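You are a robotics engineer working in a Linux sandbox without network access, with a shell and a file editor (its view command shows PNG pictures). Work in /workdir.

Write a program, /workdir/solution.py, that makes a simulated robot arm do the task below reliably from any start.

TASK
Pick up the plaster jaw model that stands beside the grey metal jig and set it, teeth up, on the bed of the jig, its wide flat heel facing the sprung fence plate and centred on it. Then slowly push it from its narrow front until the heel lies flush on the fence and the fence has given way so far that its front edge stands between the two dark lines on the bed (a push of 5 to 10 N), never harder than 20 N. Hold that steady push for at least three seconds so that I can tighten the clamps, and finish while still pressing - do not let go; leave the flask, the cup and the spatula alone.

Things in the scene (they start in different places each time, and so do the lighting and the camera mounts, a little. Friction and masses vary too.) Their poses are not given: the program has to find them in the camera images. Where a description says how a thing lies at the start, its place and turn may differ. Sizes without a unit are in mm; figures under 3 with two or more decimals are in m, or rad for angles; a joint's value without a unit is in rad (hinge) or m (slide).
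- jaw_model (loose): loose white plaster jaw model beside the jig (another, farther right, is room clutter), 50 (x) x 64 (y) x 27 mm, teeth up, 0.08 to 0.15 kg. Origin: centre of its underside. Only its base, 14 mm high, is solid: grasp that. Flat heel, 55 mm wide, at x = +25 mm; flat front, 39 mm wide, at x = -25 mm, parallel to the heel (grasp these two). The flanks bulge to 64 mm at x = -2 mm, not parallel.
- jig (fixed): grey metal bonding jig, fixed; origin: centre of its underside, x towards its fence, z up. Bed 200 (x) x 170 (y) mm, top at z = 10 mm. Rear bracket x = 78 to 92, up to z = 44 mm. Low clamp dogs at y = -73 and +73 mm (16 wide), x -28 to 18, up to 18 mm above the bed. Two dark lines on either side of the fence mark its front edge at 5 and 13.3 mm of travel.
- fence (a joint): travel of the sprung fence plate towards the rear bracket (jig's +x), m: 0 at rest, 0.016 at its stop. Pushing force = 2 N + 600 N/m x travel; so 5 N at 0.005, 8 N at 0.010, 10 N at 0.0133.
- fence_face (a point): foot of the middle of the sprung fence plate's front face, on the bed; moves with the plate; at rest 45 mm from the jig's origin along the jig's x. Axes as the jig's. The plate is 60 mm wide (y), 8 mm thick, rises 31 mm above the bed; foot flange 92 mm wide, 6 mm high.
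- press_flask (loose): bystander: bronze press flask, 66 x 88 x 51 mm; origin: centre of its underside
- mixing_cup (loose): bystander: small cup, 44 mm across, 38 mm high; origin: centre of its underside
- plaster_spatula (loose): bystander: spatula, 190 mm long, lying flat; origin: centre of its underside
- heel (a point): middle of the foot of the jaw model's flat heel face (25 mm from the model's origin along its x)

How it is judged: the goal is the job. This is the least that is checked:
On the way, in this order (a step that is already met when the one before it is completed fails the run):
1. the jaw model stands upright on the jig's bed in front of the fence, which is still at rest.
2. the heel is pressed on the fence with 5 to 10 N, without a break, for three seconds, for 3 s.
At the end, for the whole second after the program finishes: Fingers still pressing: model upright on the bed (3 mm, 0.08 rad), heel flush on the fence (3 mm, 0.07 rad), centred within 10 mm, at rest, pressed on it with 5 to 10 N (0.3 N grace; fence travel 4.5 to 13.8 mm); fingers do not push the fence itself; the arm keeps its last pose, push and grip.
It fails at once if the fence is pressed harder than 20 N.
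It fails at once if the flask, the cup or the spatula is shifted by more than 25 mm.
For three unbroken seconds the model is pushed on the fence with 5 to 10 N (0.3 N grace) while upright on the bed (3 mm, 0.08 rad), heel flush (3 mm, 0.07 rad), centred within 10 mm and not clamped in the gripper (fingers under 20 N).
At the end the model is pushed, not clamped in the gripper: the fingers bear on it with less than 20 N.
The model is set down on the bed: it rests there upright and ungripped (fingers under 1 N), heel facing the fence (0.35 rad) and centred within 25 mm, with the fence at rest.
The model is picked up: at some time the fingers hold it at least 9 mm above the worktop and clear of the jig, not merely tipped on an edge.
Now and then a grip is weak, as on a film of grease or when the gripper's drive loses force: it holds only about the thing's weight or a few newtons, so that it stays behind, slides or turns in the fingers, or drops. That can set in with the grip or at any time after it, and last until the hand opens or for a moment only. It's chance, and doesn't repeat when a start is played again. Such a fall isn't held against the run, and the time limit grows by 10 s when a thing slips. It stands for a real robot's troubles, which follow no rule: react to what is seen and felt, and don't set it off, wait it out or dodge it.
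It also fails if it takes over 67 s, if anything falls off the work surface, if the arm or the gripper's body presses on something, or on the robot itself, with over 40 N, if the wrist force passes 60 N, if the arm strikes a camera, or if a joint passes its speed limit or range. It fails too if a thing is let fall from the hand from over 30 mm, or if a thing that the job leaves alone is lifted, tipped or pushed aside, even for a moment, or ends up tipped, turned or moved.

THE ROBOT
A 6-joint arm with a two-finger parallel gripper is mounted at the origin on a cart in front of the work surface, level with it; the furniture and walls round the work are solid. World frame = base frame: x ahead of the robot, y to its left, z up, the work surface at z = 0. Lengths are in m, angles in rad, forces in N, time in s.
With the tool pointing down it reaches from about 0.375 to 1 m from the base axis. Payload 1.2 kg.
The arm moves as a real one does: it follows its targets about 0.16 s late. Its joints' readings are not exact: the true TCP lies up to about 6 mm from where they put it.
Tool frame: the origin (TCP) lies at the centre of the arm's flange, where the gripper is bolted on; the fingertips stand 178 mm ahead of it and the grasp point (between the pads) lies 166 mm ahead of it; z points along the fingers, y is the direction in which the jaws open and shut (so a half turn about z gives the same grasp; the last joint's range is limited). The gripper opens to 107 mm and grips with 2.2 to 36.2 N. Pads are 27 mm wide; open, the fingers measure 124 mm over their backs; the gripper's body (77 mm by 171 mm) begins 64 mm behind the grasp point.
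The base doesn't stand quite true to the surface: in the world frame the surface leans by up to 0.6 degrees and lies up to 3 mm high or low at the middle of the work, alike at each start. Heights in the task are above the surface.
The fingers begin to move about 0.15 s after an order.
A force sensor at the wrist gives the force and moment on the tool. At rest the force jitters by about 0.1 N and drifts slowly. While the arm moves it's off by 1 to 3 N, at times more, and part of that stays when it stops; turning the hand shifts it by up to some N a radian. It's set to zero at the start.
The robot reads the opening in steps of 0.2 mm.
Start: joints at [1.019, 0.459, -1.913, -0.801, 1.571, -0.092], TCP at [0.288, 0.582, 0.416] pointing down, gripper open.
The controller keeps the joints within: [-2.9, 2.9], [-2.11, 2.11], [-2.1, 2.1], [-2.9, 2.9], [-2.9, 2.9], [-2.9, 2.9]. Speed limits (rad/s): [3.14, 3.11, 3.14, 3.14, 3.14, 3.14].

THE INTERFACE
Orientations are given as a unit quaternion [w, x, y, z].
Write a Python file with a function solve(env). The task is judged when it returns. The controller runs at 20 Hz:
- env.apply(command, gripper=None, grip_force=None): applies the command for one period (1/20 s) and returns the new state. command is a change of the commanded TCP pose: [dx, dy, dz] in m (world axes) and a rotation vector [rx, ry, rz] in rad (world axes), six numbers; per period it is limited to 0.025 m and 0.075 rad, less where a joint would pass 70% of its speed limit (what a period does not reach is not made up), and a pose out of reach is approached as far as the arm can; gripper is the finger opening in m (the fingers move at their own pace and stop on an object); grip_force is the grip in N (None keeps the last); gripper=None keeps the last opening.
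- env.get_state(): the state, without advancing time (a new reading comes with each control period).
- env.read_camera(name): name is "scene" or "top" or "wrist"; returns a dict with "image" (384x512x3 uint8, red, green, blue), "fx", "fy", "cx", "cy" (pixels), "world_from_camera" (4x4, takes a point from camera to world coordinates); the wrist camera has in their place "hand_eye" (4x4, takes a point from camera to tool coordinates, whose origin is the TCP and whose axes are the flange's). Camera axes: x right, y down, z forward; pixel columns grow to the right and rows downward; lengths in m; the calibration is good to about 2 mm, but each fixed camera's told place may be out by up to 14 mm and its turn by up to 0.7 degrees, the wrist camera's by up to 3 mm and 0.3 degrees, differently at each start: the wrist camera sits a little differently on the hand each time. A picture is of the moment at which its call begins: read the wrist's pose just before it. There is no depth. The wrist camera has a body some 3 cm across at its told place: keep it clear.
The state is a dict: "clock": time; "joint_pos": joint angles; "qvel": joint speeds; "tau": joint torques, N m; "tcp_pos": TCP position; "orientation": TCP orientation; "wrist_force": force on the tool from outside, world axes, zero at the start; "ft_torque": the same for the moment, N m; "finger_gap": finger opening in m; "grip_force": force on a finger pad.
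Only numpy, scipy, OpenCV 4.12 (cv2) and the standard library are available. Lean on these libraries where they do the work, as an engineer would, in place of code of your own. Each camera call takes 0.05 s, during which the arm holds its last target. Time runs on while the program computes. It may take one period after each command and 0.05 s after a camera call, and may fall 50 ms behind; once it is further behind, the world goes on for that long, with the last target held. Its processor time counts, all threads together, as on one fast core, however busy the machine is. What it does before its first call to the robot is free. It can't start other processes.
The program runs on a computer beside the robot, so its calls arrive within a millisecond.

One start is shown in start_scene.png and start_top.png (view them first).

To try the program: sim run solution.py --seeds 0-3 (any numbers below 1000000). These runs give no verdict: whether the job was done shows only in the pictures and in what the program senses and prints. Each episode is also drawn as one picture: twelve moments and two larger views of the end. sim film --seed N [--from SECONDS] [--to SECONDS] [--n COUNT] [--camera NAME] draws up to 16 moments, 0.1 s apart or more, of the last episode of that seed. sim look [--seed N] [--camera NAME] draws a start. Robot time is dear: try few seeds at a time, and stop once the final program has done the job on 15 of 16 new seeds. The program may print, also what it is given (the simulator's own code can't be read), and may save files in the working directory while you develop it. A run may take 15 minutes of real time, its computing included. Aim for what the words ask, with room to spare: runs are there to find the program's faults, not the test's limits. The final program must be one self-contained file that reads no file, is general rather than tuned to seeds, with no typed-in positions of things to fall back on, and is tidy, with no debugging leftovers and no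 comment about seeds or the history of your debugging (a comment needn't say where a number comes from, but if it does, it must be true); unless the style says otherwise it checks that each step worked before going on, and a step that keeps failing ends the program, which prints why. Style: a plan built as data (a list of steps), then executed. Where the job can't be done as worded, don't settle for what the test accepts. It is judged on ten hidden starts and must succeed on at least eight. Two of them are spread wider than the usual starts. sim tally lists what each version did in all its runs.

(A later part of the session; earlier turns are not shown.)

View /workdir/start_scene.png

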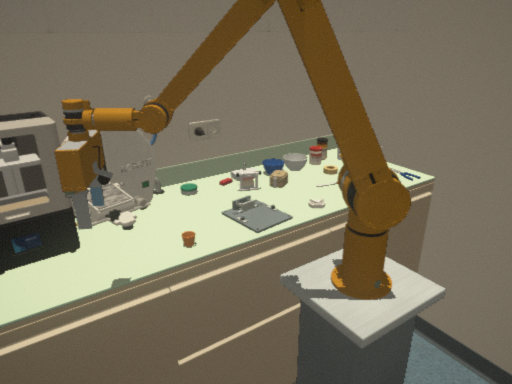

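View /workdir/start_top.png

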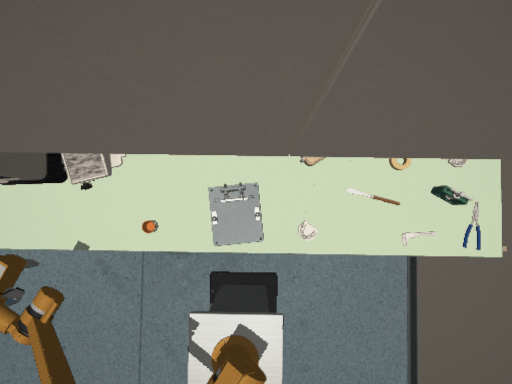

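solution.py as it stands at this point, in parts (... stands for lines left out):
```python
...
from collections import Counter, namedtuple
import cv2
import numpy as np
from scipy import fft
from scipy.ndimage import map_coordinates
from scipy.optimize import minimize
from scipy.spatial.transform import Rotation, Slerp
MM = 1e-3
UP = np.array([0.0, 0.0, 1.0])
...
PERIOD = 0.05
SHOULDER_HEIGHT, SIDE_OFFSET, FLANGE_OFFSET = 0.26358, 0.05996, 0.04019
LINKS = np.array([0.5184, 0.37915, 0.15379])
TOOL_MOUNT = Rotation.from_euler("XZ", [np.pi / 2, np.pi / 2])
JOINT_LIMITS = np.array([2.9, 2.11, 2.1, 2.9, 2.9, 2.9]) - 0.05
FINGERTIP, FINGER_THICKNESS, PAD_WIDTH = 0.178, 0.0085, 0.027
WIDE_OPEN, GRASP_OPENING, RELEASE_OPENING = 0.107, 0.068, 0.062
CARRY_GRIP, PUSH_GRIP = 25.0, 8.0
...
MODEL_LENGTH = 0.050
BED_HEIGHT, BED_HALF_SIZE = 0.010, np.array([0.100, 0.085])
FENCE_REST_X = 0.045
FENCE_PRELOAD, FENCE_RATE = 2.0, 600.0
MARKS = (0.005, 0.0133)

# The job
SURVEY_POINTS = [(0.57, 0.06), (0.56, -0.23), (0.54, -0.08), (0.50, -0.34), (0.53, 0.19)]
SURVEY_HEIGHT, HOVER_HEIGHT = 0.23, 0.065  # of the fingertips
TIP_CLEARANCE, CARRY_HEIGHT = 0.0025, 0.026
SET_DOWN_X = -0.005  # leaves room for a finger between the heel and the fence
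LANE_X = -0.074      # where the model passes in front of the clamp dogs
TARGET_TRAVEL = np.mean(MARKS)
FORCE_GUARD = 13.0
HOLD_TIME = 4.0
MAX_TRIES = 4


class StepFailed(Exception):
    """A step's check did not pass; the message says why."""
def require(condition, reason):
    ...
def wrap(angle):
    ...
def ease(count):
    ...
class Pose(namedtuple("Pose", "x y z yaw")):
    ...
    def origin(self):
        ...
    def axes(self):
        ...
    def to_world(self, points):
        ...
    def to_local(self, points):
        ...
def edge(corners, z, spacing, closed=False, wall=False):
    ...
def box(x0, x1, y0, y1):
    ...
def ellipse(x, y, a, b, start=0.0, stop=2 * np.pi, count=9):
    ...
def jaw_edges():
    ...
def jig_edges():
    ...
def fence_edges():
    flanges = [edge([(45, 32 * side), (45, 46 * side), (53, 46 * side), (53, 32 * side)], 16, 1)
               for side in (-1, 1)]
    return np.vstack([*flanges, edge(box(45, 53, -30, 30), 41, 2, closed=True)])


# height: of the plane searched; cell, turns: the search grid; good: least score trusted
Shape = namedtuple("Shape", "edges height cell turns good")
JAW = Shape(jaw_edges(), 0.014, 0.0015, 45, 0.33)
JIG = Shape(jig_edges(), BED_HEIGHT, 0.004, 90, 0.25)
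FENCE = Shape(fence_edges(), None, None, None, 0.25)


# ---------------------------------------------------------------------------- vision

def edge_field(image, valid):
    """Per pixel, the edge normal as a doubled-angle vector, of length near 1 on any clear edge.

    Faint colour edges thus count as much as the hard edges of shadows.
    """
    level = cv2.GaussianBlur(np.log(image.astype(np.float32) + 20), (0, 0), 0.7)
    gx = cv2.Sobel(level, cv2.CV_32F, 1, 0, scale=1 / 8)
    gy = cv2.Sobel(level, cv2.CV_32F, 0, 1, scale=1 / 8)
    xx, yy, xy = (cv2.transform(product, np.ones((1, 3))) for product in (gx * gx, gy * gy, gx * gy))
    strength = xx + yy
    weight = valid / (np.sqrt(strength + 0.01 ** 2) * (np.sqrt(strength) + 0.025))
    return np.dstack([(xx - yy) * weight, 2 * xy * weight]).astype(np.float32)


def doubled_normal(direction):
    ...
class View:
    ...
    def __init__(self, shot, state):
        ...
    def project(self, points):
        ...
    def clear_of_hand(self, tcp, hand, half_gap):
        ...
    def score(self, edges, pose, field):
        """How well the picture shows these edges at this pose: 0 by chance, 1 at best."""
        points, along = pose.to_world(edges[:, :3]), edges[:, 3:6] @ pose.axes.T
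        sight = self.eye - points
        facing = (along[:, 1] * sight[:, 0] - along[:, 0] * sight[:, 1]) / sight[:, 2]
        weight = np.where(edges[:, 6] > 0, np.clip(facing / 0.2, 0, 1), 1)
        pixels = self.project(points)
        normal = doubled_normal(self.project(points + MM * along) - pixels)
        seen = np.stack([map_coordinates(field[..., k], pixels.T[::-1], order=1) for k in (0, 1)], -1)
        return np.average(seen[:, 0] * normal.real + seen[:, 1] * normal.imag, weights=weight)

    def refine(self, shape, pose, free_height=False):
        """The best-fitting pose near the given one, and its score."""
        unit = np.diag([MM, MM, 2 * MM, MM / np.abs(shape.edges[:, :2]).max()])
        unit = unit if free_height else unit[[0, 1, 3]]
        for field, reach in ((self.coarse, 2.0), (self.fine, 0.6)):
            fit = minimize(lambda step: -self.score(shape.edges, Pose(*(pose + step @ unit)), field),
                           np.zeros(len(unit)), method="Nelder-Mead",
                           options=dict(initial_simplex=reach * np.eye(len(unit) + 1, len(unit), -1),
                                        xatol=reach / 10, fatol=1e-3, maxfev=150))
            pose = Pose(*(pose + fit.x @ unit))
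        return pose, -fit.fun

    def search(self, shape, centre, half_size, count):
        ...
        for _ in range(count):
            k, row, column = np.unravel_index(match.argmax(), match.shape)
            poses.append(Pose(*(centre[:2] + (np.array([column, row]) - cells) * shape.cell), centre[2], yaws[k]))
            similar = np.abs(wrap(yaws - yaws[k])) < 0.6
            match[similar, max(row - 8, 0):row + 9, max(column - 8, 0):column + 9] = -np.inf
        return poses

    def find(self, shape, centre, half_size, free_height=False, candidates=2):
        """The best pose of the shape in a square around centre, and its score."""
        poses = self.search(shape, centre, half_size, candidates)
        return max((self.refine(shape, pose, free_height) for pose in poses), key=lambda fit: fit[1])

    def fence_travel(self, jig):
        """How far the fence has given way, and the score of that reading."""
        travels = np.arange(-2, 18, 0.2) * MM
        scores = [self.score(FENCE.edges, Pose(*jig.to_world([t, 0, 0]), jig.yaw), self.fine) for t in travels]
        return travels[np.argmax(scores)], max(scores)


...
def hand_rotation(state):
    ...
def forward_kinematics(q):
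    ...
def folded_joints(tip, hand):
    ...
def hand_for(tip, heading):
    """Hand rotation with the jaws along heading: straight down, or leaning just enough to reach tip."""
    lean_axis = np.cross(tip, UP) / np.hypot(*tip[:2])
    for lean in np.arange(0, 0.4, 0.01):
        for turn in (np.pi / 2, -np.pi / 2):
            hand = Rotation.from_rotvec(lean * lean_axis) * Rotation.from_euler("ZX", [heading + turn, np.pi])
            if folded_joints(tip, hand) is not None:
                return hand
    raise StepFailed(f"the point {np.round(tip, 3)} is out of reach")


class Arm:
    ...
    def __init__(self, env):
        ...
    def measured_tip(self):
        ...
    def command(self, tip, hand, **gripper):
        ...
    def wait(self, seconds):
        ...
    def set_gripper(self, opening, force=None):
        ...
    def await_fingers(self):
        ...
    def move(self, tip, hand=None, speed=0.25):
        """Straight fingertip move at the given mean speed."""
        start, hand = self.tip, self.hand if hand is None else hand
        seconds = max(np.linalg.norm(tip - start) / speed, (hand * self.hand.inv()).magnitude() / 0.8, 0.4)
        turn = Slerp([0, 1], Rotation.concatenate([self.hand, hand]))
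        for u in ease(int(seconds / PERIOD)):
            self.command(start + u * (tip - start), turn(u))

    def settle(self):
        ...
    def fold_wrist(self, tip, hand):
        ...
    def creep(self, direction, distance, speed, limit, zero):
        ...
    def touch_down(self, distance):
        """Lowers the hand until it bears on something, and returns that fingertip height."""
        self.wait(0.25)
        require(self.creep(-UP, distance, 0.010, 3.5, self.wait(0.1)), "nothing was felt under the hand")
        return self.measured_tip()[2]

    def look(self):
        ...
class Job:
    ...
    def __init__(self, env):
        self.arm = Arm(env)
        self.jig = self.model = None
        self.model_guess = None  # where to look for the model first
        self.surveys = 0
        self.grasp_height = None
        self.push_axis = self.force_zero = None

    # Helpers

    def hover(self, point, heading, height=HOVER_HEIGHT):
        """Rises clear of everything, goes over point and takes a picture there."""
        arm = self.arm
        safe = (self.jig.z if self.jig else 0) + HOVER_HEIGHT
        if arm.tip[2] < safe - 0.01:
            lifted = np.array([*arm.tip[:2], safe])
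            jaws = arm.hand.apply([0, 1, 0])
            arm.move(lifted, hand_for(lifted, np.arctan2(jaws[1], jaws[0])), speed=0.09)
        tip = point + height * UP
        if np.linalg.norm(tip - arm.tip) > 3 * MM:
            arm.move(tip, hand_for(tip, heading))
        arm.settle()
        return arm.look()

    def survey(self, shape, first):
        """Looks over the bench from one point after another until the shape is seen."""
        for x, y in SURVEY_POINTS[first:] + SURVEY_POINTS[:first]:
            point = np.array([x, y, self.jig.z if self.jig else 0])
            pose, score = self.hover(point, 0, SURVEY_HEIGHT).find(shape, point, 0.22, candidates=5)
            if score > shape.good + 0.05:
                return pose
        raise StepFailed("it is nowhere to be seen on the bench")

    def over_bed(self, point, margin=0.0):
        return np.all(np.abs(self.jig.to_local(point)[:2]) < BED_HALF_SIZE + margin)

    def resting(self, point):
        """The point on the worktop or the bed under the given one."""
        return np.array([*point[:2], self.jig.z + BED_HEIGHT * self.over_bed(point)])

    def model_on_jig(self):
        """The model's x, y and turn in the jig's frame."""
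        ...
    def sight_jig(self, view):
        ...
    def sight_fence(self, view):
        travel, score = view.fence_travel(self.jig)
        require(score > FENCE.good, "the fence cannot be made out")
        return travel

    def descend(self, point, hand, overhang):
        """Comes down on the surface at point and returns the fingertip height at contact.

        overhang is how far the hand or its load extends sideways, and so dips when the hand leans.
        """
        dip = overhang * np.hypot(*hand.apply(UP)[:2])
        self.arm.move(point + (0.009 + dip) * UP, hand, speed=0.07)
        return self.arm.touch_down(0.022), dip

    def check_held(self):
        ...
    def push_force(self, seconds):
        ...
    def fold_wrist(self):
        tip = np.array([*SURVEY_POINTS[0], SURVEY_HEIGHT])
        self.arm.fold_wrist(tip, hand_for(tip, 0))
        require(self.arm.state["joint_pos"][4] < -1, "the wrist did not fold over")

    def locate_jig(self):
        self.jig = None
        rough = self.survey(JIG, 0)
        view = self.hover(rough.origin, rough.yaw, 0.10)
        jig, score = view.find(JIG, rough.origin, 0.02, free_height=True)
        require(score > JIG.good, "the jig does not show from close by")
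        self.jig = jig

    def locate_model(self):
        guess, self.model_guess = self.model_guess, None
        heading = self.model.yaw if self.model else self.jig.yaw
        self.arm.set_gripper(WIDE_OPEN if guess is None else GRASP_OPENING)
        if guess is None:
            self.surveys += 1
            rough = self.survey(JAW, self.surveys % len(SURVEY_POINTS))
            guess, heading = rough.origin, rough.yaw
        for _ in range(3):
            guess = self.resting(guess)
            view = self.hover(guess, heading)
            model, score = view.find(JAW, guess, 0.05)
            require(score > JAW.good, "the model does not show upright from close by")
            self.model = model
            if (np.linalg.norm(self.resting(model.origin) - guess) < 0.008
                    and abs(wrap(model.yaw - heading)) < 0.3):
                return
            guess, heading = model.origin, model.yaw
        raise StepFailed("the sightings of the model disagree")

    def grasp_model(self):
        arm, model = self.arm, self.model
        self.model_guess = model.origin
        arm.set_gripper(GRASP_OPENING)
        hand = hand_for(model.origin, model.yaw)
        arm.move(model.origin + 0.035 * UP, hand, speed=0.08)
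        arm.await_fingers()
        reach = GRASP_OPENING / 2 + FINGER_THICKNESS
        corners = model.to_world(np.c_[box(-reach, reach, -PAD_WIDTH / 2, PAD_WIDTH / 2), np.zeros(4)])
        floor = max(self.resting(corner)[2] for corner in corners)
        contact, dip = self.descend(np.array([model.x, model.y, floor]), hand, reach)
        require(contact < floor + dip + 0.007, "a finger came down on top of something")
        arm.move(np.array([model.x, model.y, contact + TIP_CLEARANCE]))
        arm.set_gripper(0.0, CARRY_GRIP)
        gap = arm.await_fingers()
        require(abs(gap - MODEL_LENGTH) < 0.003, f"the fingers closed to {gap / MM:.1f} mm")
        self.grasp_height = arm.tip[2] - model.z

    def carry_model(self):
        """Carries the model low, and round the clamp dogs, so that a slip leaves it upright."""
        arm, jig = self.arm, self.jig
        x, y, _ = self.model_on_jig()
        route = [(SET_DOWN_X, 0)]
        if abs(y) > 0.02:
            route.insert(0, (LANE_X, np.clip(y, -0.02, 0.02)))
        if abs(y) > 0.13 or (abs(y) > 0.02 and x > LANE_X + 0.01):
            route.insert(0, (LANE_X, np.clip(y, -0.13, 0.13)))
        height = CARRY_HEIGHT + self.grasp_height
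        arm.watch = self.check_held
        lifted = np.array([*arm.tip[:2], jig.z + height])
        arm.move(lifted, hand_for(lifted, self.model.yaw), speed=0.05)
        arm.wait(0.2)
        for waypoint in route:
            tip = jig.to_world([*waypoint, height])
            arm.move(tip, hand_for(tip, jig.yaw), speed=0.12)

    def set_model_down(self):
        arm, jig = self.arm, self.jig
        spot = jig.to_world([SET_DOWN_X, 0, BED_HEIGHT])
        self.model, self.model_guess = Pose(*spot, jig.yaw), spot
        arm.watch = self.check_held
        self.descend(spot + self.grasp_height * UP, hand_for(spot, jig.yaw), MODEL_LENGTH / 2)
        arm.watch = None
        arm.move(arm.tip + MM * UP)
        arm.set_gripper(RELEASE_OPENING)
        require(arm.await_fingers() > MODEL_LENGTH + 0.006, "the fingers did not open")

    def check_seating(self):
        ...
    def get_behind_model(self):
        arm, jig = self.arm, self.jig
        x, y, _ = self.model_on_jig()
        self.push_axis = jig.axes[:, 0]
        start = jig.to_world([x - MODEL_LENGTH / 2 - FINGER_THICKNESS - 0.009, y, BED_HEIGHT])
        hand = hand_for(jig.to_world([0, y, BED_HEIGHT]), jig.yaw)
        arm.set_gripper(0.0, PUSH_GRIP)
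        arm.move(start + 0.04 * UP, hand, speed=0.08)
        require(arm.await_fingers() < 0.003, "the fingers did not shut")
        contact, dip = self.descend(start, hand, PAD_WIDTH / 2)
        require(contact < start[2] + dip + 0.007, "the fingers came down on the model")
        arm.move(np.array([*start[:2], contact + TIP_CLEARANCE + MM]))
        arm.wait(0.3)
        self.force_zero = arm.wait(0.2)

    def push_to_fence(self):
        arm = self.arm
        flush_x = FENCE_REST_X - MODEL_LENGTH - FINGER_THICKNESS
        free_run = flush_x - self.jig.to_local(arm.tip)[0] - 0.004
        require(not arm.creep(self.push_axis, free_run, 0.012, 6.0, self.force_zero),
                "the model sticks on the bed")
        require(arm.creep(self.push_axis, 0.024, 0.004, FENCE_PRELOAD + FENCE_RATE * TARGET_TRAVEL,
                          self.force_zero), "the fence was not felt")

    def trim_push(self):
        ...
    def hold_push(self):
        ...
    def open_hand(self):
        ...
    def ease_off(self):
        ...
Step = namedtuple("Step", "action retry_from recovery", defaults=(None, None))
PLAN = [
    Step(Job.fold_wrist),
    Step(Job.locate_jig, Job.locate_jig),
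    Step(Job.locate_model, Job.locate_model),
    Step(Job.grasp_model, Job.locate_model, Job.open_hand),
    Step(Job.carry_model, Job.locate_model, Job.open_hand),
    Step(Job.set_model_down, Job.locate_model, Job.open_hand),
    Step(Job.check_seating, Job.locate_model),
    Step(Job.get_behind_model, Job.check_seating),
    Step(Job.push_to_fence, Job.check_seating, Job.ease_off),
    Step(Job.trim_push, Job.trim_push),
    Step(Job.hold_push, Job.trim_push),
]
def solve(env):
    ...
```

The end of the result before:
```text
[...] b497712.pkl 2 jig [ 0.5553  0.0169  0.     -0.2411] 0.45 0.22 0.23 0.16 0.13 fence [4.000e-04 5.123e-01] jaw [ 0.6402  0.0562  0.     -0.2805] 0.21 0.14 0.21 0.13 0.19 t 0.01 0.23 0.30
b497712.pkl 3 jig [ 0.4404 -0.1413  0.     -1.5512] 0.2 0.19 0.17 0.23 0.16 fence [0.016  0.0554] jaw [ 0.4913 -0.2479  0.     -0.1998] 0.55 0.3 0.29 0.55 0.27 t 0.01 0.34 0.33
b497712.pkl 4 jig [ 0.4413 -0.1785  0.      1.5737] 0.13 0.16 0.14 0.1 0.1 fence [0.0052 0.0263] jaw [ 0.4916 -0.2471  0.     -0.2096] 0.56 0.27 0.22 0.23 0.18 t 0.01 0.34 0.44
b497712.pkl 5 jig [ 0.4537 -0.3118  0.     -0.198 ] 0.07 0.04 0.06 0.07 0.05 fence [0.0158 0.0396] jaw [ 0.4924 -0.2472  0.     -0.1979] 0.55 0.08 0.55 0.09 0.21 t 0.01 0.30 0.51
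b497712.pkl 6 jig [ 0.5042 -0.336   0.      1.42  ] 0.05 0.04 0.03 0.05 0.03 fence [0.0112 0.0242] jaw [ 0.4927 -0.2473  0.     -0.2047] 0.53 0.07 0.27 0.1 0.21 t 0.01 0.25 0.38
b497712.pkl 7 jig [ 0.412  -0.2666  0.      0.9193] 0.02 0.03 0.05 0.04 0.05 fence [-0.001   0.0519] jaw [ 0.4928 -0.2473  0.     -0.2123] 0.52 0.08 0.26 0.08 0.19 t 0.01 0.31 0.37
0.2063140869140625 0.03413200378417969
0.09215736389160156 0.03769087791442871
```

```bash
cd /workdir; python3 - <<'E'
s=open('solution.py').read()
s=s.replace("candidates=2)","candidates=4)").replace("candidates=5)","candidates=10)")
s=s.replace("0.004, 90, 0.25)","0.004, 90, 0.33)")
open('solution.py','w').write(s)
import pickle,numpy as np
from solution import *
c=pickle.load(open('data/a478745.pkl','rb'))[3];v=View(c,c['state'])
print(v.refine(JAW,Pose(.594,-.2076,0,-.55)))
print([round(v.refine(JAW,p)[1],2) for p in v.search(JAW,np.array([.56,-.16,0]),.22,20)])
E
cat > hooks.py <<'E'

import pickle
_solve=solve
def solve(env):
    shots=[];log=[]
    class Env:
        def get_state(s): return env.get_state()
        def apply(s,*a,**k):
            st=env.apply(*a,**k);log.append(st);return st
        def read_camera(s,n):
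            st=env.get_state();c=env.read_camera(n);c['state']=st;shots.append(c);return c
    def wrapf(cls,name):
        f=getattr(cls,name)
        def g(self,*a,**k):
            r=f(self,*a,**k);print('     ',name,np.round(r[0],4),round(r[1],2));return r
        setattr(cls,name,g)
    if not hasattr(View,'w'):
        View.w=1;wrapf(View,'find');wrapf(View,'fence_travel')
        sj=Job.sight_jig
        def sj2(self,v):
            print('      jigfit',*[np.round(x,4) for x in v.refine(JIG,self.jig,True)]);sj(self,v)
        Job.sight_jig=sj2
        td=Arm.touch_down
        def td2(self,d):
            r=td(self,d);print('      touch',round(r,4));return r
        Arm.touch_down=td2
    try: _solve(Env())
    finally:
        key=int(abs(shots[0]['hand_eye'][0,3])*1e7);print('key',key,'end',log[-1]['clock'])
        pickle.dump((shots,log),open(f'data/r{key}.pkl','wb'))
E
cat solution.py hooks.py > dev.py; sim run dev.py --seeds 0-1
```

```text
(Pose(x=np.float64(0.5934718908367694), y=np.float64(-0.20583585817023572), z=np.float64(0.0), yaw=np.float64(-0.5876900570267993)), np.float64(0.2865313282882612))
[np.float64(0.29), np.float64(0.35), np.float64(0.31), np.float64(0.23), np.float64(0.26), np.float64(0.34), np.float64(0.29), np.float64(0.31), np.float64(0.29), np.float64(0.31), np.float64(0.26), np.float64(0.26), np.float64(0.31), np.float64(0.29), np.float64(0.3), np.float64(0.2), np.float64(0.28), np.float64(0.3), np.float64(0.28), np.float64(0.21)]
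seed 0: ran (36.29 s, 0.44 s of it while the program computed)
  peaks (forces smoothed over 0.04 s; joint_speed as a share of its limit): {'wrist_N': 10.17, 'joint_speed': 0.43}
  printed:
          find [ 0.6125  0.0883  0.     -0.2803] 0.61
          find [ 0.6142  0.0875  0.0022 -0.2801] 0.54
          find [ 0.4853 -0.0609  0.0022  0.9744] 0.38
          find [ 0.489  -0.0605  0.0022  1.0261] 0.43
          touch 0.0015
          touch 0.0144
          jigfit [ 0.6148  0.0878  0.0014 -0.2813] 0.4241
          find [ 0.6098  0.0882  0.0114 -0.2713] 0.55
          fence_travel 0.0008 0.28
          touch 0.0115
          jigfit [ 0.6152  0.0874  0.0024 -0.2815] 0.3895
          fence_travel 0.0098 0.39
          jigfit [ 0.6152  0.0875  0.0024 -0.2814] 0.39
          fence_travel 0.01 0.39
          find [ 0.6441  0.0792  0.0124 -0.2682] 0.36
    Holding: fence at 10.0 mm (8.0 N), wrist 8.0 N, heel gap 0.0 mm, 0.1 mm off centre, turned 0.013 rad
    key 734177 end 34.9417
seed 1: ran (50.28 s, 0.57 s of it while the program computed)
  peaks (forces smoothed over 0.04 s; joint_speed as a share of its limit): {'wrist_N': 7.73, 'joint_speed': 0.43}
  printed:
          find [0.5861 0.2002 0.     0.2788] 0.33
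          find [ 0.4374 -0.2299  0.     -1.5613] 0.19
          find [ 0.4358 -0.0427  0.      1.5804] 0.18
          find [ 0.437  -0.2891  0.      1.5723] 0.2
          find [0.5872 0.1989 0.     0.2799] 0.6
          find [0.5889 0.1984 0.0013 0.2775] 0.54
          find [ 0.4681 -0.2972  0.0013 -0.4889] 0.5
          find [ 0.4688 -0.2953  0.0013 -0.4891] 0.46
          touch 0.0014
    19.8 s: carry_model failed: the model has slipped from the fingers
          find [ 0.4669 -0.2947  0.0013 -0.4855] 0.45
          touch 0.0014
          touch 0.0145
          jigfit [0.589  0.1985 0.0009 0.2738] 0.4003
          find [0.5823 0.1959 0.0109 0.2977] 0.52
          fence_travel 0.001 0.28
          touch 0.0115
          jigfit [0.5896 0.1986 0.0019 0.279 ] 0.3557
          fence_travel 0.0094 0.38
          jigfit [0.5897 0.1986 0.002  0.2798] 0.3554
          fence_travel 0.0092 0.38
          find [0.6181 0.2065 0.012  0.2833] 0.37
    Holding: fence at 9.2 mm (7.5 N), wrist 7.7 N, heel gap -0.2 mm, -0.2 mm off centre, turned 0.004 rad
    key 734175 end 48.8583
seed 0 drawn, picture: /workdir/pics/film_10_0.png
seed 1 drawn, picture: /workdir/pics/film_10_1.png
2 run
```

View /workdir/pics/film_10_0.png

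```bash
cd /workdir; cat > sh.py <<'E'
import sys,pickle,cv2,numpy as np
ims=[]
for k in sys.argv[1:]:
    k,*sel=k.split(':')
    sh,log=pickle.load(open(f'data/r{k}.pkl','rb'))
    ims+=[cv2.convertScaleAbs(c['image'][...,::-1],alpha=1.3) for i,c in enumerate(sh) if not sel or str(i) in sel[0].split(',')]
ims+=[ims[0]*0]*(-len(ims)%4)
cv2.imwrite('m.png',np.vstack([np.hstack(ims[i:i+4]) for i in range(0,len(ims),4)]))
E
python3 sh.py 734177 734175:0,4,6,7,8,9,11; python3 - <<'E'
import pickle
sh,log=pickle.load(open('data/r734175.pkl','rb'))
for s in log:
    if 17.5<s['clock']<20.5: print(round(s['clock'],2),s['tcp_pos'][2].round(4),round(s['finger_gap'],4),round(s['grip_force'],1),s['wrist_force'].round(1))
E
```

View /workdir/m.png

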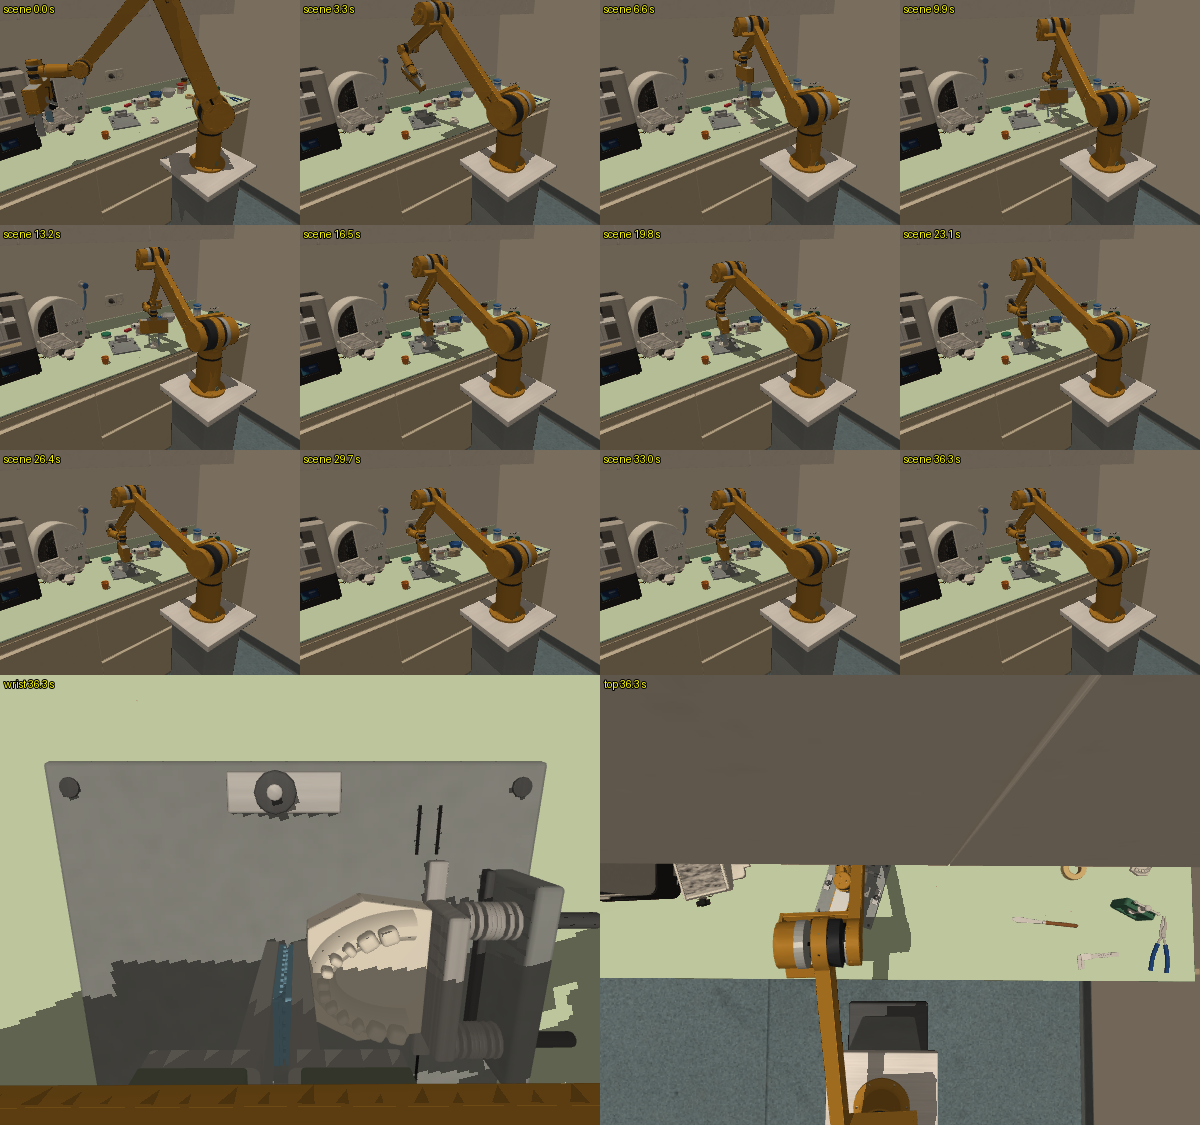

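```text
17.51 0.1885 0.068 0.0 [ 0.2  0.1 -0.4]
17.56 0.1885 0.068 0.0 [-0.   0.1 -0.1]
17.61 0.1885 0.068 0.0 [-0.3  0.3  0.1]
17.66 0.1884 0.068 0.0 [-0.2  0.1 -0.2]
17.71 0.1882 0.068 0.0 [ 0.2  0.5 -0.3]
17.76 0.1878 0.068 0.0 [0.1 0.5 0.1]
17.81 0.1872 0.068 0.0 [0.  0.3 0.3]
17.86 0.1866 0.068 0.0 [0.8 0.5 0.6]
17.91 0.186 0.068 0.0 [0.3 0.3 0.1]
17.96 0.1854 0.068 0.0 [-0.   0.4 -0.4]
18.01 0.1848 0.068 0.0 [-0.2  0.3 -0.1]
18.06 0.1842 0.068 0.0 [0.4 0.5 0.1]
18.11 0.1837 0.068 0.0 [0.4 0.3 0.1]
18.16 0.1832 0.068 0.0 [ 0.1 -0.2  0.2]
18.21 0.1827 0.068 0.0 [0.1 0.1 0. ]
18.26 0.1822 0.068 0.0 [0.6 0.  0.3]
18.31 0.1817 0.068 0.0 [ 0.3 -0.1 -0. ]
18.36 0.1812 0.068 0.0 [0.  0.1 0.2]
18.41 0.1807 0.068 0.0 [ 0.4 -0.3  0.3]
18.46 0.1802 0.068 0.0 [-0.3 -0.2  0.4]
18.51 0.1797 0.068 0.0 [-0.4  0.1  0.2]
18.56 0.1794 0.068 2.4 [ 0.2 -0.5  4.9]
18.61 0.1793 0.068 3.5 [ 0.3 -0.   6.8]
18.66 0.1793 0.068 3.9 [ 0.3 -0.1  7.8]
18.71 0.1793 0.068 3.7 [ 0.1 -0.2  7.5]
18.76 0.1793 0.068 3.6 [ 0.4 -0.5  7.2]
18.81 0.1793 0.068 3.1 [ 0.7 -0.4  6.2]
18.86 0.1794 0.068 1.0 [-0.9  0.6  2.2]
18.91 0.1795 0.068 0.0 [ 0.2 -0.3 -0.2]
18.96 0.1798 0.068 0.0 [ 0.3 -0.2 -0.1]
19.01 0.1804 0.068 0.0 [-0.1 -0.2  0.1]
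19.06 0.181 0.068 0.0 [-0.2 -0.1 -0.3]
19.11 0.1815 0.068 0.0 [-0.2 -0.3 -0.2]
19.16 0.1818 0.0634 0.0 [-0.3 -0.3 -0. ]
19.21 0.182 0.055 0.0 [-0.1 -0.   0. ]
19.26 0.182 0.0497 25.0 [ 0.2 -0.6 -1.3]
19.31 0.182 0.0497 25.0 [ 0.5 -0.3 -0.8]
19.36 0.182 0.0497 25.0 [ 0.1  0.1 -0.9]
19.41 0.182 0.0497 25.0 [ 0.3  0.2 -1. ]
19.46 0.1821 0.0499 10.5 [ 0.5 -0.2 -1. ]
19.51 0.1827 0.0499 3.6 [ 0.5  0.1 -0.4]
19.56 0.1839 0.0499 3.2 [ 0.5 -0.2 -0.9]
19.61 0.1859 0.0499 3.1 [-0.2 -0.1 -0.4]
19.66 0.1888 0.0499 3.1 [-1.4 -0.2  0.1]
19.71 0.1924 0.0453 1.8 [-2.1 -1.5  5.2]
19.76 0.1962 0.0243 0.0 [ 0.9 -0.4  0.6]
19.81 0.1998 0.0086 0.0 [ 1.2 -1.1  0.2]
19.86 0.2028 0.0031 0.0 [ 0.1 -0.2 -0. ]
19.91 0.2047 0.0011 0.0 [0.3 0.3 0.4]
19.96 0.2056 0.0055 0.0 [-0.   0.4  0.5]
20.01 0.2057 0.0139 0.0 [ 0.   0.3 -0.1]
20.06 0.2058 0.0239 0.0 [-0.5  0.4  0.2]
20.11 0.2058 0.034 0.0 [-0.   0.2 -0.1]
20.16 0.2058 0.0445 0.0 [-0.1  0.4 -0.1]
20.21 0.2058 0.055 0.0 [-0.   0.1 -0.1]
20.26 0.2058 0.0632 0.0 [-0.2  0.2 -0.1]
20.31 0.2058 0.0663 0.0 [-0.1  0.2 -0.2]
20.36 0.2058 0.0674 0.0 [-0.4  0.2 -0.2]
20.41 0.2058 0.0678 0.0 [ 0.1  0.1 -0.2]
20.46 0.2058 0.068 0.0 [-0.   0.2 -0.1]
```

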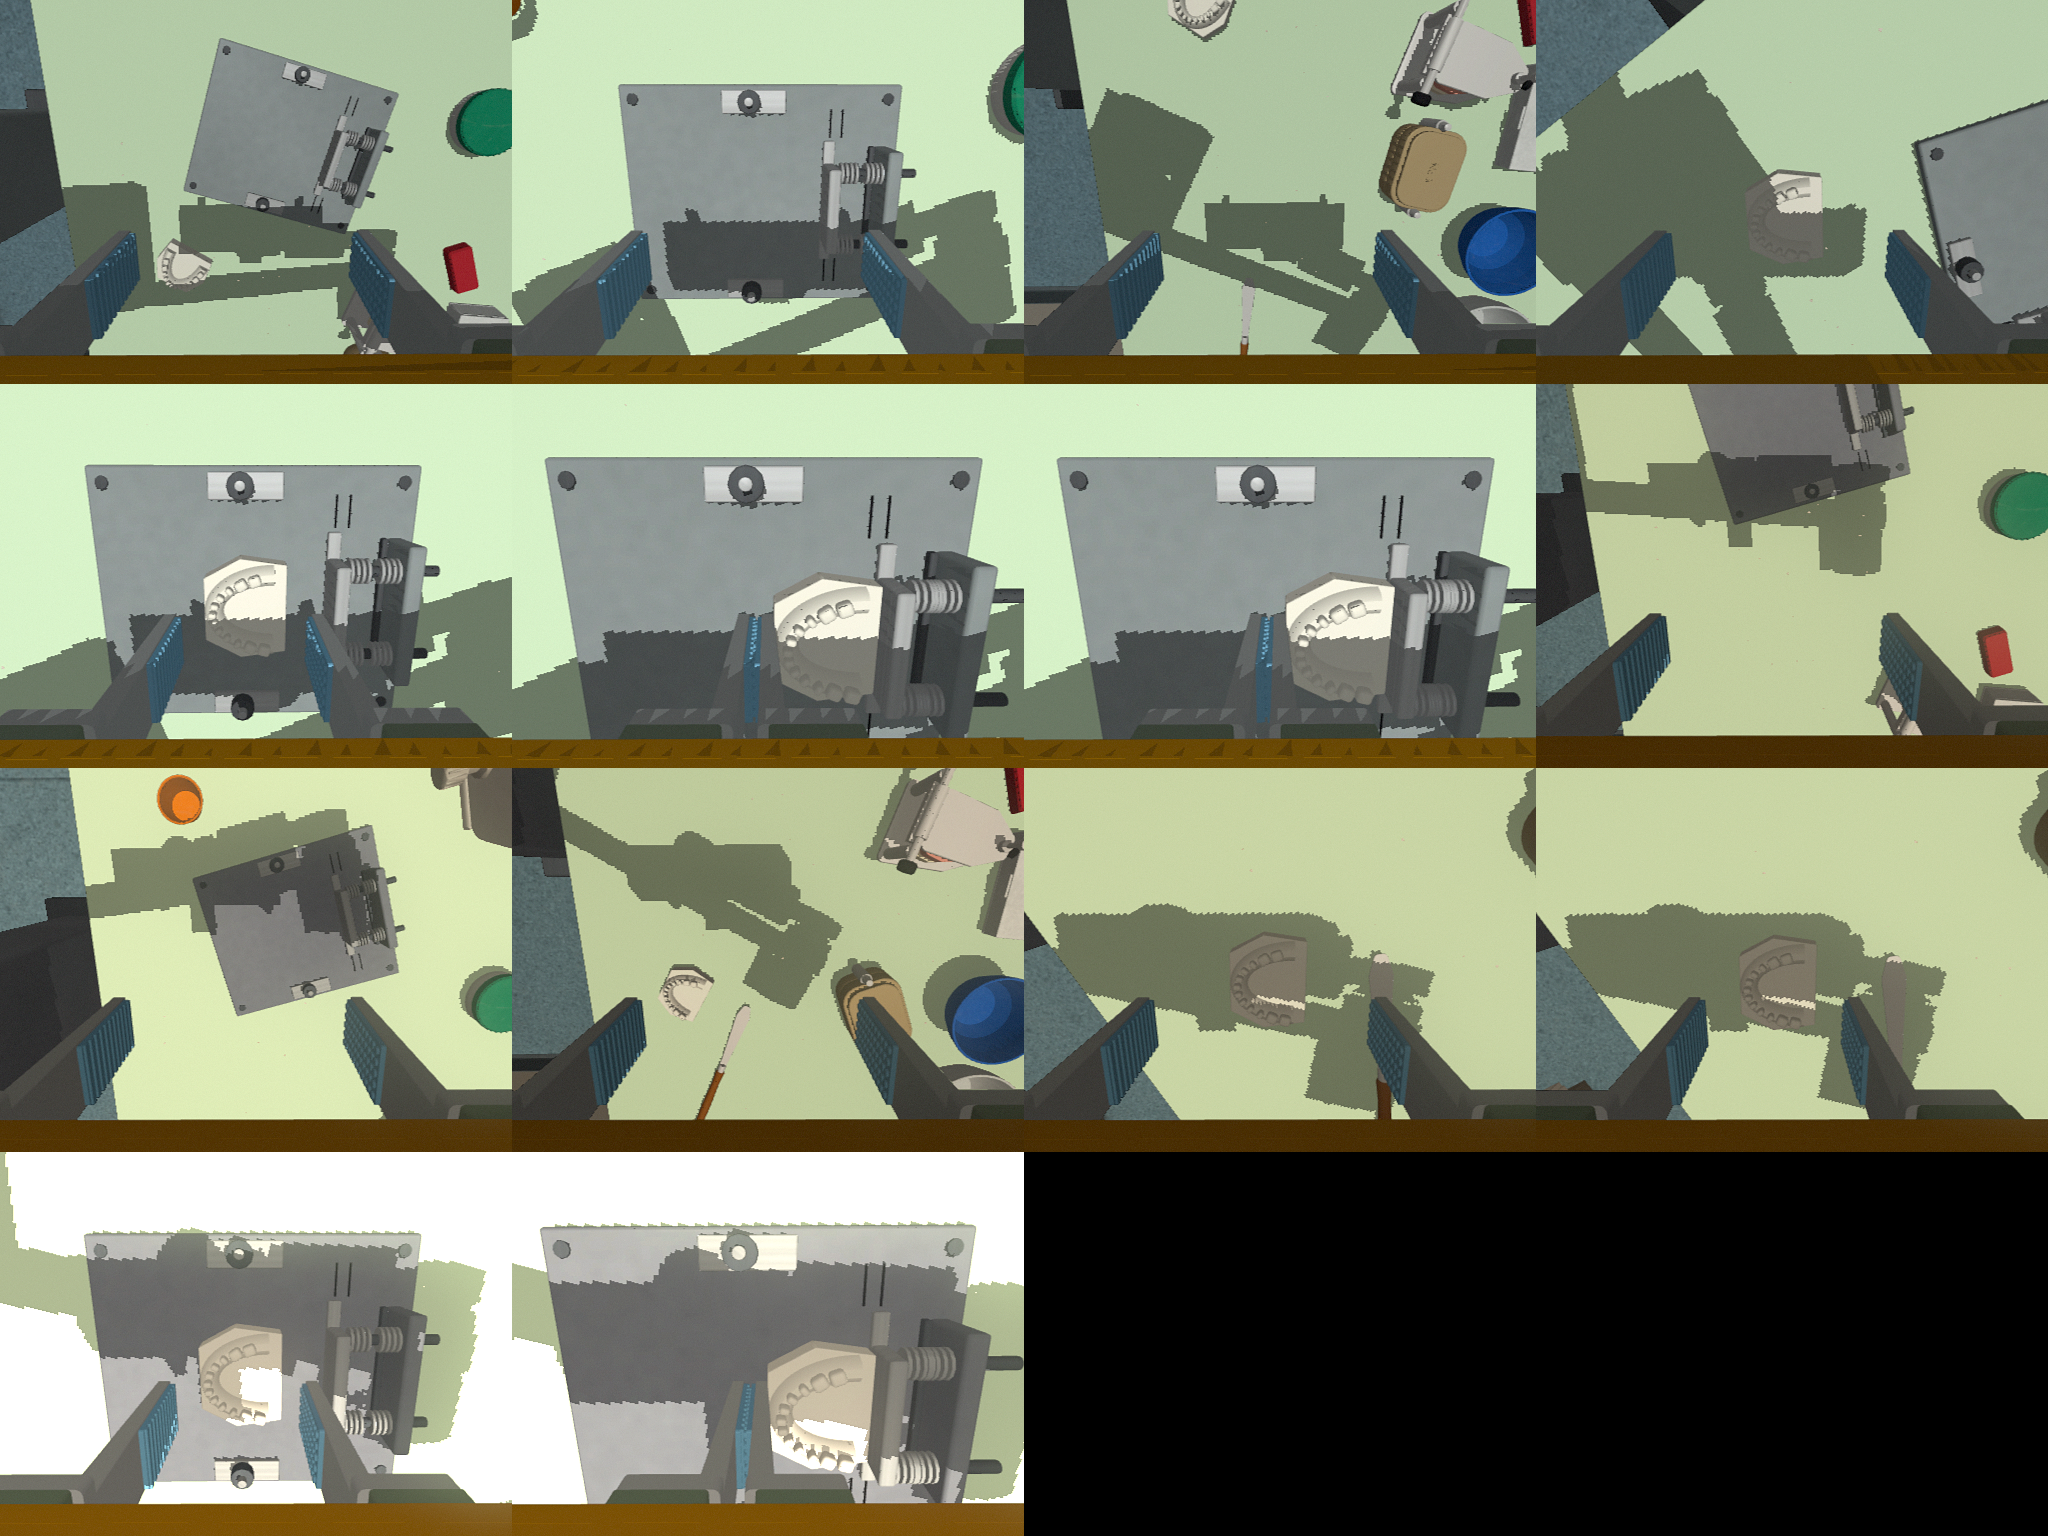

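```bash
cd /workdir; python3 - <<'E'
s=open('solution.py').read()
s=s.replace('''        return np.average(seen[:, 0] * normal.real + seen[:, 1] * normal.imag, weights=weight)
''','''        return np.average(seen[:, 0] * normal.real + seen[:, 1] * normal.imag, weights=weight)

    def share_in_sight(self, edges, pose):
        """The share of the edges not hidden by the hand or out of the picture, counted as at least 0.7."""
        pixels = self.project(pose.to_world(edges[:, :3]))
        return max(map_coordinates(self.valid, pixels.T[::-1], order=0).mean(), 0.7)
''')
s=s.replace("return pose, -fit.fun","return pose, -fit.fun / self.share_in_sight(shape.edges, pose)")
s=s.replace("return travels[np.argmax(scores)], max(scores)","return travels[np.argmax(scores)], max(scores) / self.share_in_sight(FENCE.edges, jig)")
open('solution.py','w').write(s)
E
cat > tp.py <<'E'
import pickle,glob,cv2,numpy as np,solution as S
from solution import *
truth={'487003':(.447,-.103,-.645),'497712':(.492,-.247,-.205),'478745':(.596,-.207,-.555),'734177':(.489,-.0605,1.02),'734175':(.468,-.296,-.49)}
cases=[('a487003',2),('a497712',3),('a478745',3),('a478745',4),('b487003',4),('b497712',4),('b478745',4),('r734177',0),('r734177',3),('r734175',6),('r734175',7),('a474526',3),('a474526',4),('a487003',3)]
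def mk(a,b,off,bl):
    def edge_field(image, valid):
        level = cv2.GaussianBlur(np.log(image.astype(np.float32) + off), (0, 0), bl)
        gx = cv2.Sobel(level, cv2.CV_32F, 1, 0, scale=1 / 8); gy = cv2.Sobel(level, cv2.CV_32F, 0, 1, scale=1 / 8)
        xx, yy, xy = (cv2.transform(p, np.ones((1, 3))) for p in (gx * gx, gy * gy, gx * gy))
        st = xx + yy
        w = valid / (np.sqrt(st + a ** 2) * (np.sqrt(st) + b))
        return np.dstack([(xx - yy) * w, 2 * xy * w]).astype(np.float32)
    return edge_field
for par in [(.01,.025,20,.7),(.01,.01,20,.7),(.008,.004,20,.7),(.012,.004,20,.4),(.004,.002,20,.7)]:
    S.edge_field=mk(*par);T=[];F=[]
    for n,i in cases:
        d=pickle.load(open(f'data/{n}.pkl','rb'));c=(d[0] if n[0]=='r' else d)[i];v=View(c,c['state']);ctr=np.r_[c['state']['tcp_pos'][:2],0]
        t=truth.get(n[1:],(9,9,0));r=[v.refine(JAW,p) for p in v.search(JAW,ctr,.22,10)]
        ok=[np.hypot(p.x-t[0],p.y-t[1])<.008 and abs(wrap(p.yaw-t[2]))<.2 for p,_ in r]
        T.append(max([s for (p,s),o in zip(r,ok) if o],default=0));F.append(max([s for (p,s),o in zip(r,ok) if not o]))
    print(par,'\n',np.round(T,2),'\n',np.round(F,2))
E
python3 tp.py
```

```text
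(0.01, 0.025, 20, 0.7) 
 [0.   0.52 0.   0.54 0.5  0.55 0.55 0.42 0.4  0.5  0.44 0.   0.   0.  ] 
 [0.29 0.35 0.35 0.39 0.42 0.36 0.3  0.28 0.27 0.35 0.23 0.32 0.35 0.36]
(0.01, 0.01, 20, 0.7) 
 [0.   0.57 0.48 0.61 0.57 0.61 0.62 0.48 0.49 0.55 0.53 0.   0.   0.  ] 
 [0.31 0.39 0.37 0.42 0.39 0.39 0.34 0.32 0.29 0.39 0.27 0.35 0.38 0.38]
(0.008, 0.004, 20, 0.7) 
 [0.   0.61 0.53 0.65 0.61 0.65 0.67 0.51 0.55 0.59 0.6  0.   0.   0.  ] 
 [0.33 0.41 0.39 0.39 0.41 0.41 0.36 0.34 0.31 0.42 0.31 0.36 0.39 0.4 ]
(0.012, 0.004, 20, 0.4) 
 [0.   0.59 0.52 0.63 0.59 0.62 0.66 0.5  0.51 0.56 0.55 0.   0.   0.  ] 
 [0.29 0.38 0.36 0.39 0.45 0.36 0.34 0.32 0.28 0.34 0.28 0.33 0.34 0.35]
(0.004, 0.002, 20, 0.7) 
 [0.   0.62 0.56 0.67 0.63 0.67 0.7  0.53 0.59 0.6  0.63 0.   0.   0.  ] 
 [0.34 0.41 0.39 0.4  0.42 0.42 0.37 0.35 0.32 0.43 0.34 0.37 0.4  0.4 ]
```

```bash
cd /workdir; python3 - <<'E'
s=open('solution.py').read()
def rep(a,b):
    global s
    assert a in s,a
    s=s.replace(a,b)
rep("+ 20), (0, 0), 0.7)","+ 20), (0, 0), 0.6)")
rep("strength + 0.01 ** 2) * (np.sqrt(strength) + 0.025)","strength + 0.008 ** 2) * (np.sqrt(strength) + 0.003)")
rep("0.0015, 45, 0.33)","0.0015, 45, 0.38)");rep("0.004, 90, 0.33)","0.004, 90, 0.35)")
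rep('''FENCE = Shape(fence_edges(), None, None, None, 0.25)''','''FENCE_EDGES, FENCE_GOOD = fence_edges(), 0.25
SURE_SCORE = 0.47  # above what bench clutter reaches in a survey picture''')
rep("FENCE.edges","FENCE_EDGES");rep("FENCE.good","FENCE_GOOD")
rep('''SURVEY_POINTS = [(0.57, 0.06), (0.56, -0.23), (0.54, -0.08), (0.50, -0.34), (0.53, 0.19)]
''','''JIG_VIEWPOINTS = [(0.57, 0.11), (0.56, -0.03), (0.53, 0.20)]
MODEL_VIEWPOINTS = [(0.55, -0.19), (0.51, -0.32), (0.56, -0.04), (0.53, 0.20)]
''')
rep('''        for turn in (np.pi / 2, -np.pi / 2):
            hand = Rotation.from_rotvec(lean * lean_axis) * Rotation.from_euler("ZX", [heading + turn, np.pi])
            if folded_joints(tip, hand) is not None:
                return hand
''','''        hand = Rotation.from_rotvec(lean * lean_axis) * upright
        if folded_joints(tip, hand) is not None:
            return hand
''')
rep('''np.hypot(*tip[:2])
    for lean''','''np.hypot(*tip[:2])
    upright = Rotation.from_euler("ZX", [heading + np.pi / 2, np.pi])
    for lean''')
rep('''        seconds = max(np.linalg.norm(tip - start) / speed, (hand * self.hand.inv()).magnitude() / 0.8, 0.4)
        turn = Slerp([0, 1], Rotation.concatenate([self.hand, hand]))
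''','''        keys, angle = [self.hand, hand], (hand * self.hand.inv()).magnitude()
        goal = folded_joints(tip, hand)
        spin = 0 if goal is None else goal[5] - self.state["joint_pos"][5]
        if abs(spin) > 2.5:  # the shortest way round may lie beyond the last joint's range
            keys.insert(1, hand * Rotation.from_euler("z", -spin / 2))
            angle = max(angle, abs(spin))
        turn = Slerp(np.linspace(0, 1, len(keys)), Rotation.concatenate(keys))
        seconds = max(np.linalg.norm(tip - start) / speed, angle / 0.9, 0.4)
''')
rep('''        require(self.creep(-UP, distance, 0.010, 3.5, self.wait(0.1)), "nothing was felt under the hand")
        return self.measured_tip()[2]
''','''        zero, lowest = self.wait(0.1), self.tip[2] - distance
        while self.creep(-UP, self.tip[2] - lowest, 0.012, TOUCH_FORCE, zero):
            if (self.wait(0.15) - zero)[2] > TOUCH_FORCE:
                return self.measured_tip()[2]
        raise StepFailed("nothing was felt under the hand")
''')
rep("FORCE_GUARD = 13.0","TARGET_FORCE = FENCE_PRELOAD + FENCE_RATE * TARGET_TRAVEL\nTOUCH_FORCE, FORCE_GUARD = 3.5, 13.0")
rep('''        self.surveys = 0
''','''        self.surveys = Counter()
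        self.half_turn = 0.0     # 0 or pi: which of the two equal grasps the hand uses
''')
rep('''    def hover(self, point''','''    def hand_at(self, tip, heading):
        return hand_for(tip, heading + self.half_turn)

    def choose_half_turn(self, point, heading):
        """Changes to the other grasp if this one brings the last joint near its limit."""
        last_joint = np.arctan2(point[1], point[0]) + np.pi / 2 - heading - self.half_turn
        if abs(wrap(last_joint)) > 2.55 + 0.1 * np.sign(wrap(last_joint)):
            self.half_turn = np.pi - self.half_turn

    def hover(self, point''')
rep("2.55 + 0.1 * np.sign(wrap(last_joint)):","2.5:")
rep("last_joint = np.arctan2(point[1], point[0]) + np.pi / 2 - heading - self.half_turn",
    "first_joint = np.arctan2(point[1], point[0]) - SIDE_OFFSET / np.hypot(*point[:2])\n        last_joint = first_joint + np.pi / 2 - heading - self.half_turn")
rep("arm.move(tip, hand_for(tip, heading))","arm.move(tip, self.hand_at(tip, heading))")
rep("        if np.linalg.norm(tip - arm.tip) > 3 * MM:\n            arm.move(tip, self.hand_at(tip, heading))",
    "        hand = self.hand_at(tip, heading)\n        if np.linalg.norm(tip - arm.tip) > MM or (hand * arm.hand.inv()).magnitude() > 0.01:\n            arm.move(tip, hand)")
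a=s.index("    def survey(");b=s.index("    def over_bed")
s=s[:a]+'''    def survey(self, name, shape, viewpoints):
        """Looks over the bench until the shape is seen; each new survey starts one viewpoint on."""
        self.half_turn, fits = 0.0, []
        for x, y in np.roll(viewpoints, -self.surveys[name], axis=0):
            point = np.array([x, y, self.jig.z if self.jig else 0])
            fits.append(self.hover(point, 0, SURVEY_HEIGHT).find(shape, point, 0.22, candidates=10))
            if fits[-1][1] > SURE_SCORE:
                break
        self.surveys[name] += 1
        pose, score = max(fits, key=lambda fit: fit[1])
        require(score > shape.good, f"the {name} is nowhere to be seen on the bench")
        return pose

'''+s[b:]
rep('''    def over_bed(self, point, margin=0.0):
        return np.all(np.abs(self.jig.to_local(point)[:2]) < BED_HALF_SIZE + margin)

''','')
rep("        return np.array([*point[:2], self.jig.z + BED_HEIGHT * self.over_bed(point)])",
    "        over_bed = np.all(np.abs(self.jig.to_local(point)[:2]) < BED_HALF_SIZE)\n        return np.array([*point[:2], self.jig.z + BED_HEIGHT * over_bed])")
rep("SURVEY_POINTS[0]","JIG_VIEWPOINTS[0]")
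rep("self.survey(JIG, 0)",'self.survey("jig", JIG, JIG_VIEWPOINTS)')
rep("            self.surveys += 1\n            rough = self.survey(JAW, self.surveys % len(SURVEY_POINTS))",'            rough = self.survey("model", JAW, MODEL_VIEWPOINTS)')
rep("            view = self.hover(guess, heading)\n","            self.choose_half_turn(guess, heading)\n            view = self.hover(guess, heading)\n")
rep("hand_for(model.origin, model.yaw)","self.hand_at(model.origin, model.yaw)")
rep("hand_for(lifted, self.model.yaw)","self.hand_at(lifted, self.model.yaw)")
rep("hand_for(tip, jig.yaw)","self.hand_at(tip, jig.yaw)")
rep("hand_for(spot, jig.yaw)","self.hand_at(spot, jig.yaw)")
rep("hand_for(jig.to_world([0, y","self.hand_at(jig.to_world([0, y")
rep("(0.009 + dip) * UP, hand, speed=0.07)\n        return self.arm.touch_down(0.022)","(0.015 + dip) * UP, hand, speed=0.07)\n        return self.arm.touch_down(0.028 + dip)")
rep('''mm")
        self.grasp_height''','''mm")
        require(arm.state["grip_force"] > CARRY_GRIP / 2, "the grip is weak")
        self.grasp_height''')
rep("0.012, 6.0, self.force_zero)","0.012, TARGET_FORCE, self.force_zero)")
rep('''FENCE_PRELOAD + FENCE_RATE * TARGET_TRAVEL,
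                          self.force_zero), "the''','''TARGET_FORCE, self.force_zero), "the''')
open('solution.py','w').write(s)
E
cat solution.py hooks.py > dev.py; sim run dev.py --seeds 22-24;sim run dev.py --seeds 6
```

```text
seed 22: ran (36.22 s, 0.37 s of it while the program computed)
  peaks (forces smoothed over 0.04 s; joint_speed as a share of its limit): {'wrist_N': 15.08, 'joint_speed': 0.43}
  printed:
          find [0.6224 0.0603 0.     0.1091] 0.69
          find [ 0.6227  0.0596 -0.0007  0.1017] 0.74
          find [ 4.531e-01 -8.610e-02 -7.000e-04  7.861e-01] 0.67
          find [ 4.565e-01 -8.620e-02 -7.000e-04  8.019e-01] 0.64
          touch 0.0015
          touch 0.0142
          jigfit [ 6.232e-01  5.980e-02 -5.000e-04  1.027e-01] 0.7163
          find [0.6181 0.0588 0.0095 0.1082] 0.68
          fence_travel 0.0006 0.46
          touch 0.0115
          jigfit [6.235e-01 5.910e-02 4.000e-04 1.001e-01] 0.6361
          fence_travel 0.01 0.71
          jigfit [6.234e-01 5.910e-02 3.000e-04 9.850e-02] 0.6399
          fence_travel 0.0098 0.7
          jigfit [6.236e-01 5.920e-02 5.000e-04 9.990e-02] 0.637
          fence_travel 0.0096 0.7
          find [0.6533 0.0631 0.0105 0.1072] 0.65
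    Holding: fence at 9.6 mm (7.8 N), wrist 6.3 N, heel gap -0.4 mm, 0.9 mm off centre, turned 0.007 rad
    key 734198 end 34.8167
seed 23: ran (38.08 s, 0.43 s of it while the program computed)
  peaks (forces smoothed over 0.04 s; joint_speed as a share of its limit): {'wrist_N': 9.38, 'joint_speed': 0.43}
  printed:
          find [ 0.6369  0.18    0.     -0.2244] 0.79
          find [ 0.6376  0.1791  0.0029 -0.2275] 0.78
          find [ 0.5763 -0.2466  0.0029 -0.445 ] 0.58
          find [ 0.5769 -0.2473  0.0029 -0.4394] 0.57
          touch 0.0014
          touch 0.0195
          jigfit [ 0.638   0.1794  0.0026 -0.2266] 0.7538
          find [ 0.6335  0.1801  0.0126 -0.2192] 0.65
          fence_travel 0.0006 0.5
          touch 0.0115
          jigfit [ 0.6383  0.1798  0.0034 -0.2264] 0.6285
          fence_travel 0.0094 0.72
          jigfit [ 0.6383  0.1798  0.0034 -0.2265] 0.6293
          fence_travel 0.0094 0.72
          find [ 0.6674  0.1737  0.0134 -0.2128] 0.6
    Holding: fence at 9.4 mm (7.6 N), wrist 7.7 N, heel gap -0.4 mm, 0.6 mm off centre, turned 0.014 rad
    key 734171 end 36.6667
seed 24: ran (37.98 s, 0.38 s of it while the program computed)
  peaks (forces smoothed over 0.04 s; joint_speed as a share of its limit): {'wrist_N': 9.28, 'joint_speed': 0.43}
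  printed:
          find [0.6276 0.1572 0.     0.0162] 0.76
          find [ 6.298e-01  1.560e-01 -2.000e-04  1.420e-02] 0.78
          find [ 5.842e-01 -1.961e-01 -2.000e-04 -7.821e-01] 0.6
          find [ 5.882e-01 -1.968e-01 -2.000e-04 -7.770e-01] 0.63
          touch 0.0016
          touch 0.0144
          jigfit [ 6.303e-01  1.563e-01 -4.000e-04  1.170e-02] 0.7411
          find [0.6224 0.1553 0.0096 0.0416] 0.66
          fence_travel 0.0008 0.47
          touch 0.0115
          jigfit [6.306e-01 1.560e-01 6.000e-04 1.030e-02] 0.6363
          fence_travel 0.0086 0.71
          jigfit [6.306e-01 1.560e-01 4.000e-04 1.000e-02] 0.6342
          fence_travel 0.0086 0.7
          find [0.6594 0.1559 0.0104 0.0117] 0.61
    Holding: fence at 8.6 mm (7.2 N), wrist 7.4 N, heel gap -0.2 mm, -0.4 mm off centre, turned 0.002 rad
    key 734195 end 36.5667
seed 22 drawn, picture: /workdir/pics/film_13_22.png
seed 23 drawn, picture: /workdir/pics/film_13_23.png
seed 24 drawn, picture: /workdir/pics/film_13_24.png
3 run
seed 6: ran (36.28 s, 0.42 s of it while the program computed)
  peaks (forces smoothed over 0.04 s; joint_speed as a share of its limit): {'wrist_N': 11.5, 'joint_speed': 0.43}
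  printed:
          find [ 0.5839  0.0163  0.     -0.0629] 0.72
          find [ 0.5841  0.0186  0.0029 -0.0663] 0.79
          find [ 0.5971 -0.205   0.0029 -0.5545] 0.65
          find [ 0.5978 -0.2064  0.0029 -0.5572] 0.64
          touch 0.0015
          touch 0.0143
          jigfit [ 0.5847  0.0189  0.0024 -0.0679] 0.7299
          find [ 0.5798  0.0189  0.0124 -0.0617] 0.67
          fence_travel 0.0006 0.47
          touch 0.0115
          jigfit [ 0.5852  0.0186  0.0037 -0.0652] 0.6253
          fence_travel 0.009 0.72
          jigfit [ 0.5853  0.0186  0.0037 -0.0661] 0.6232
          fence_travel 0.0088 0.72
          find [ 0.6145  0.0175  0.0137 -0.0609] 0.64
    Holding: fence at 8.8 mm (7.3 N), wrist 7.6 N, heel gap -0.4 mm, 0.8 mm off centre, turned 0.005 rad
    key 734173 end 34.875
seed 6 drawn, picture: /workdir/pics/film_14_6.png
1 run
```

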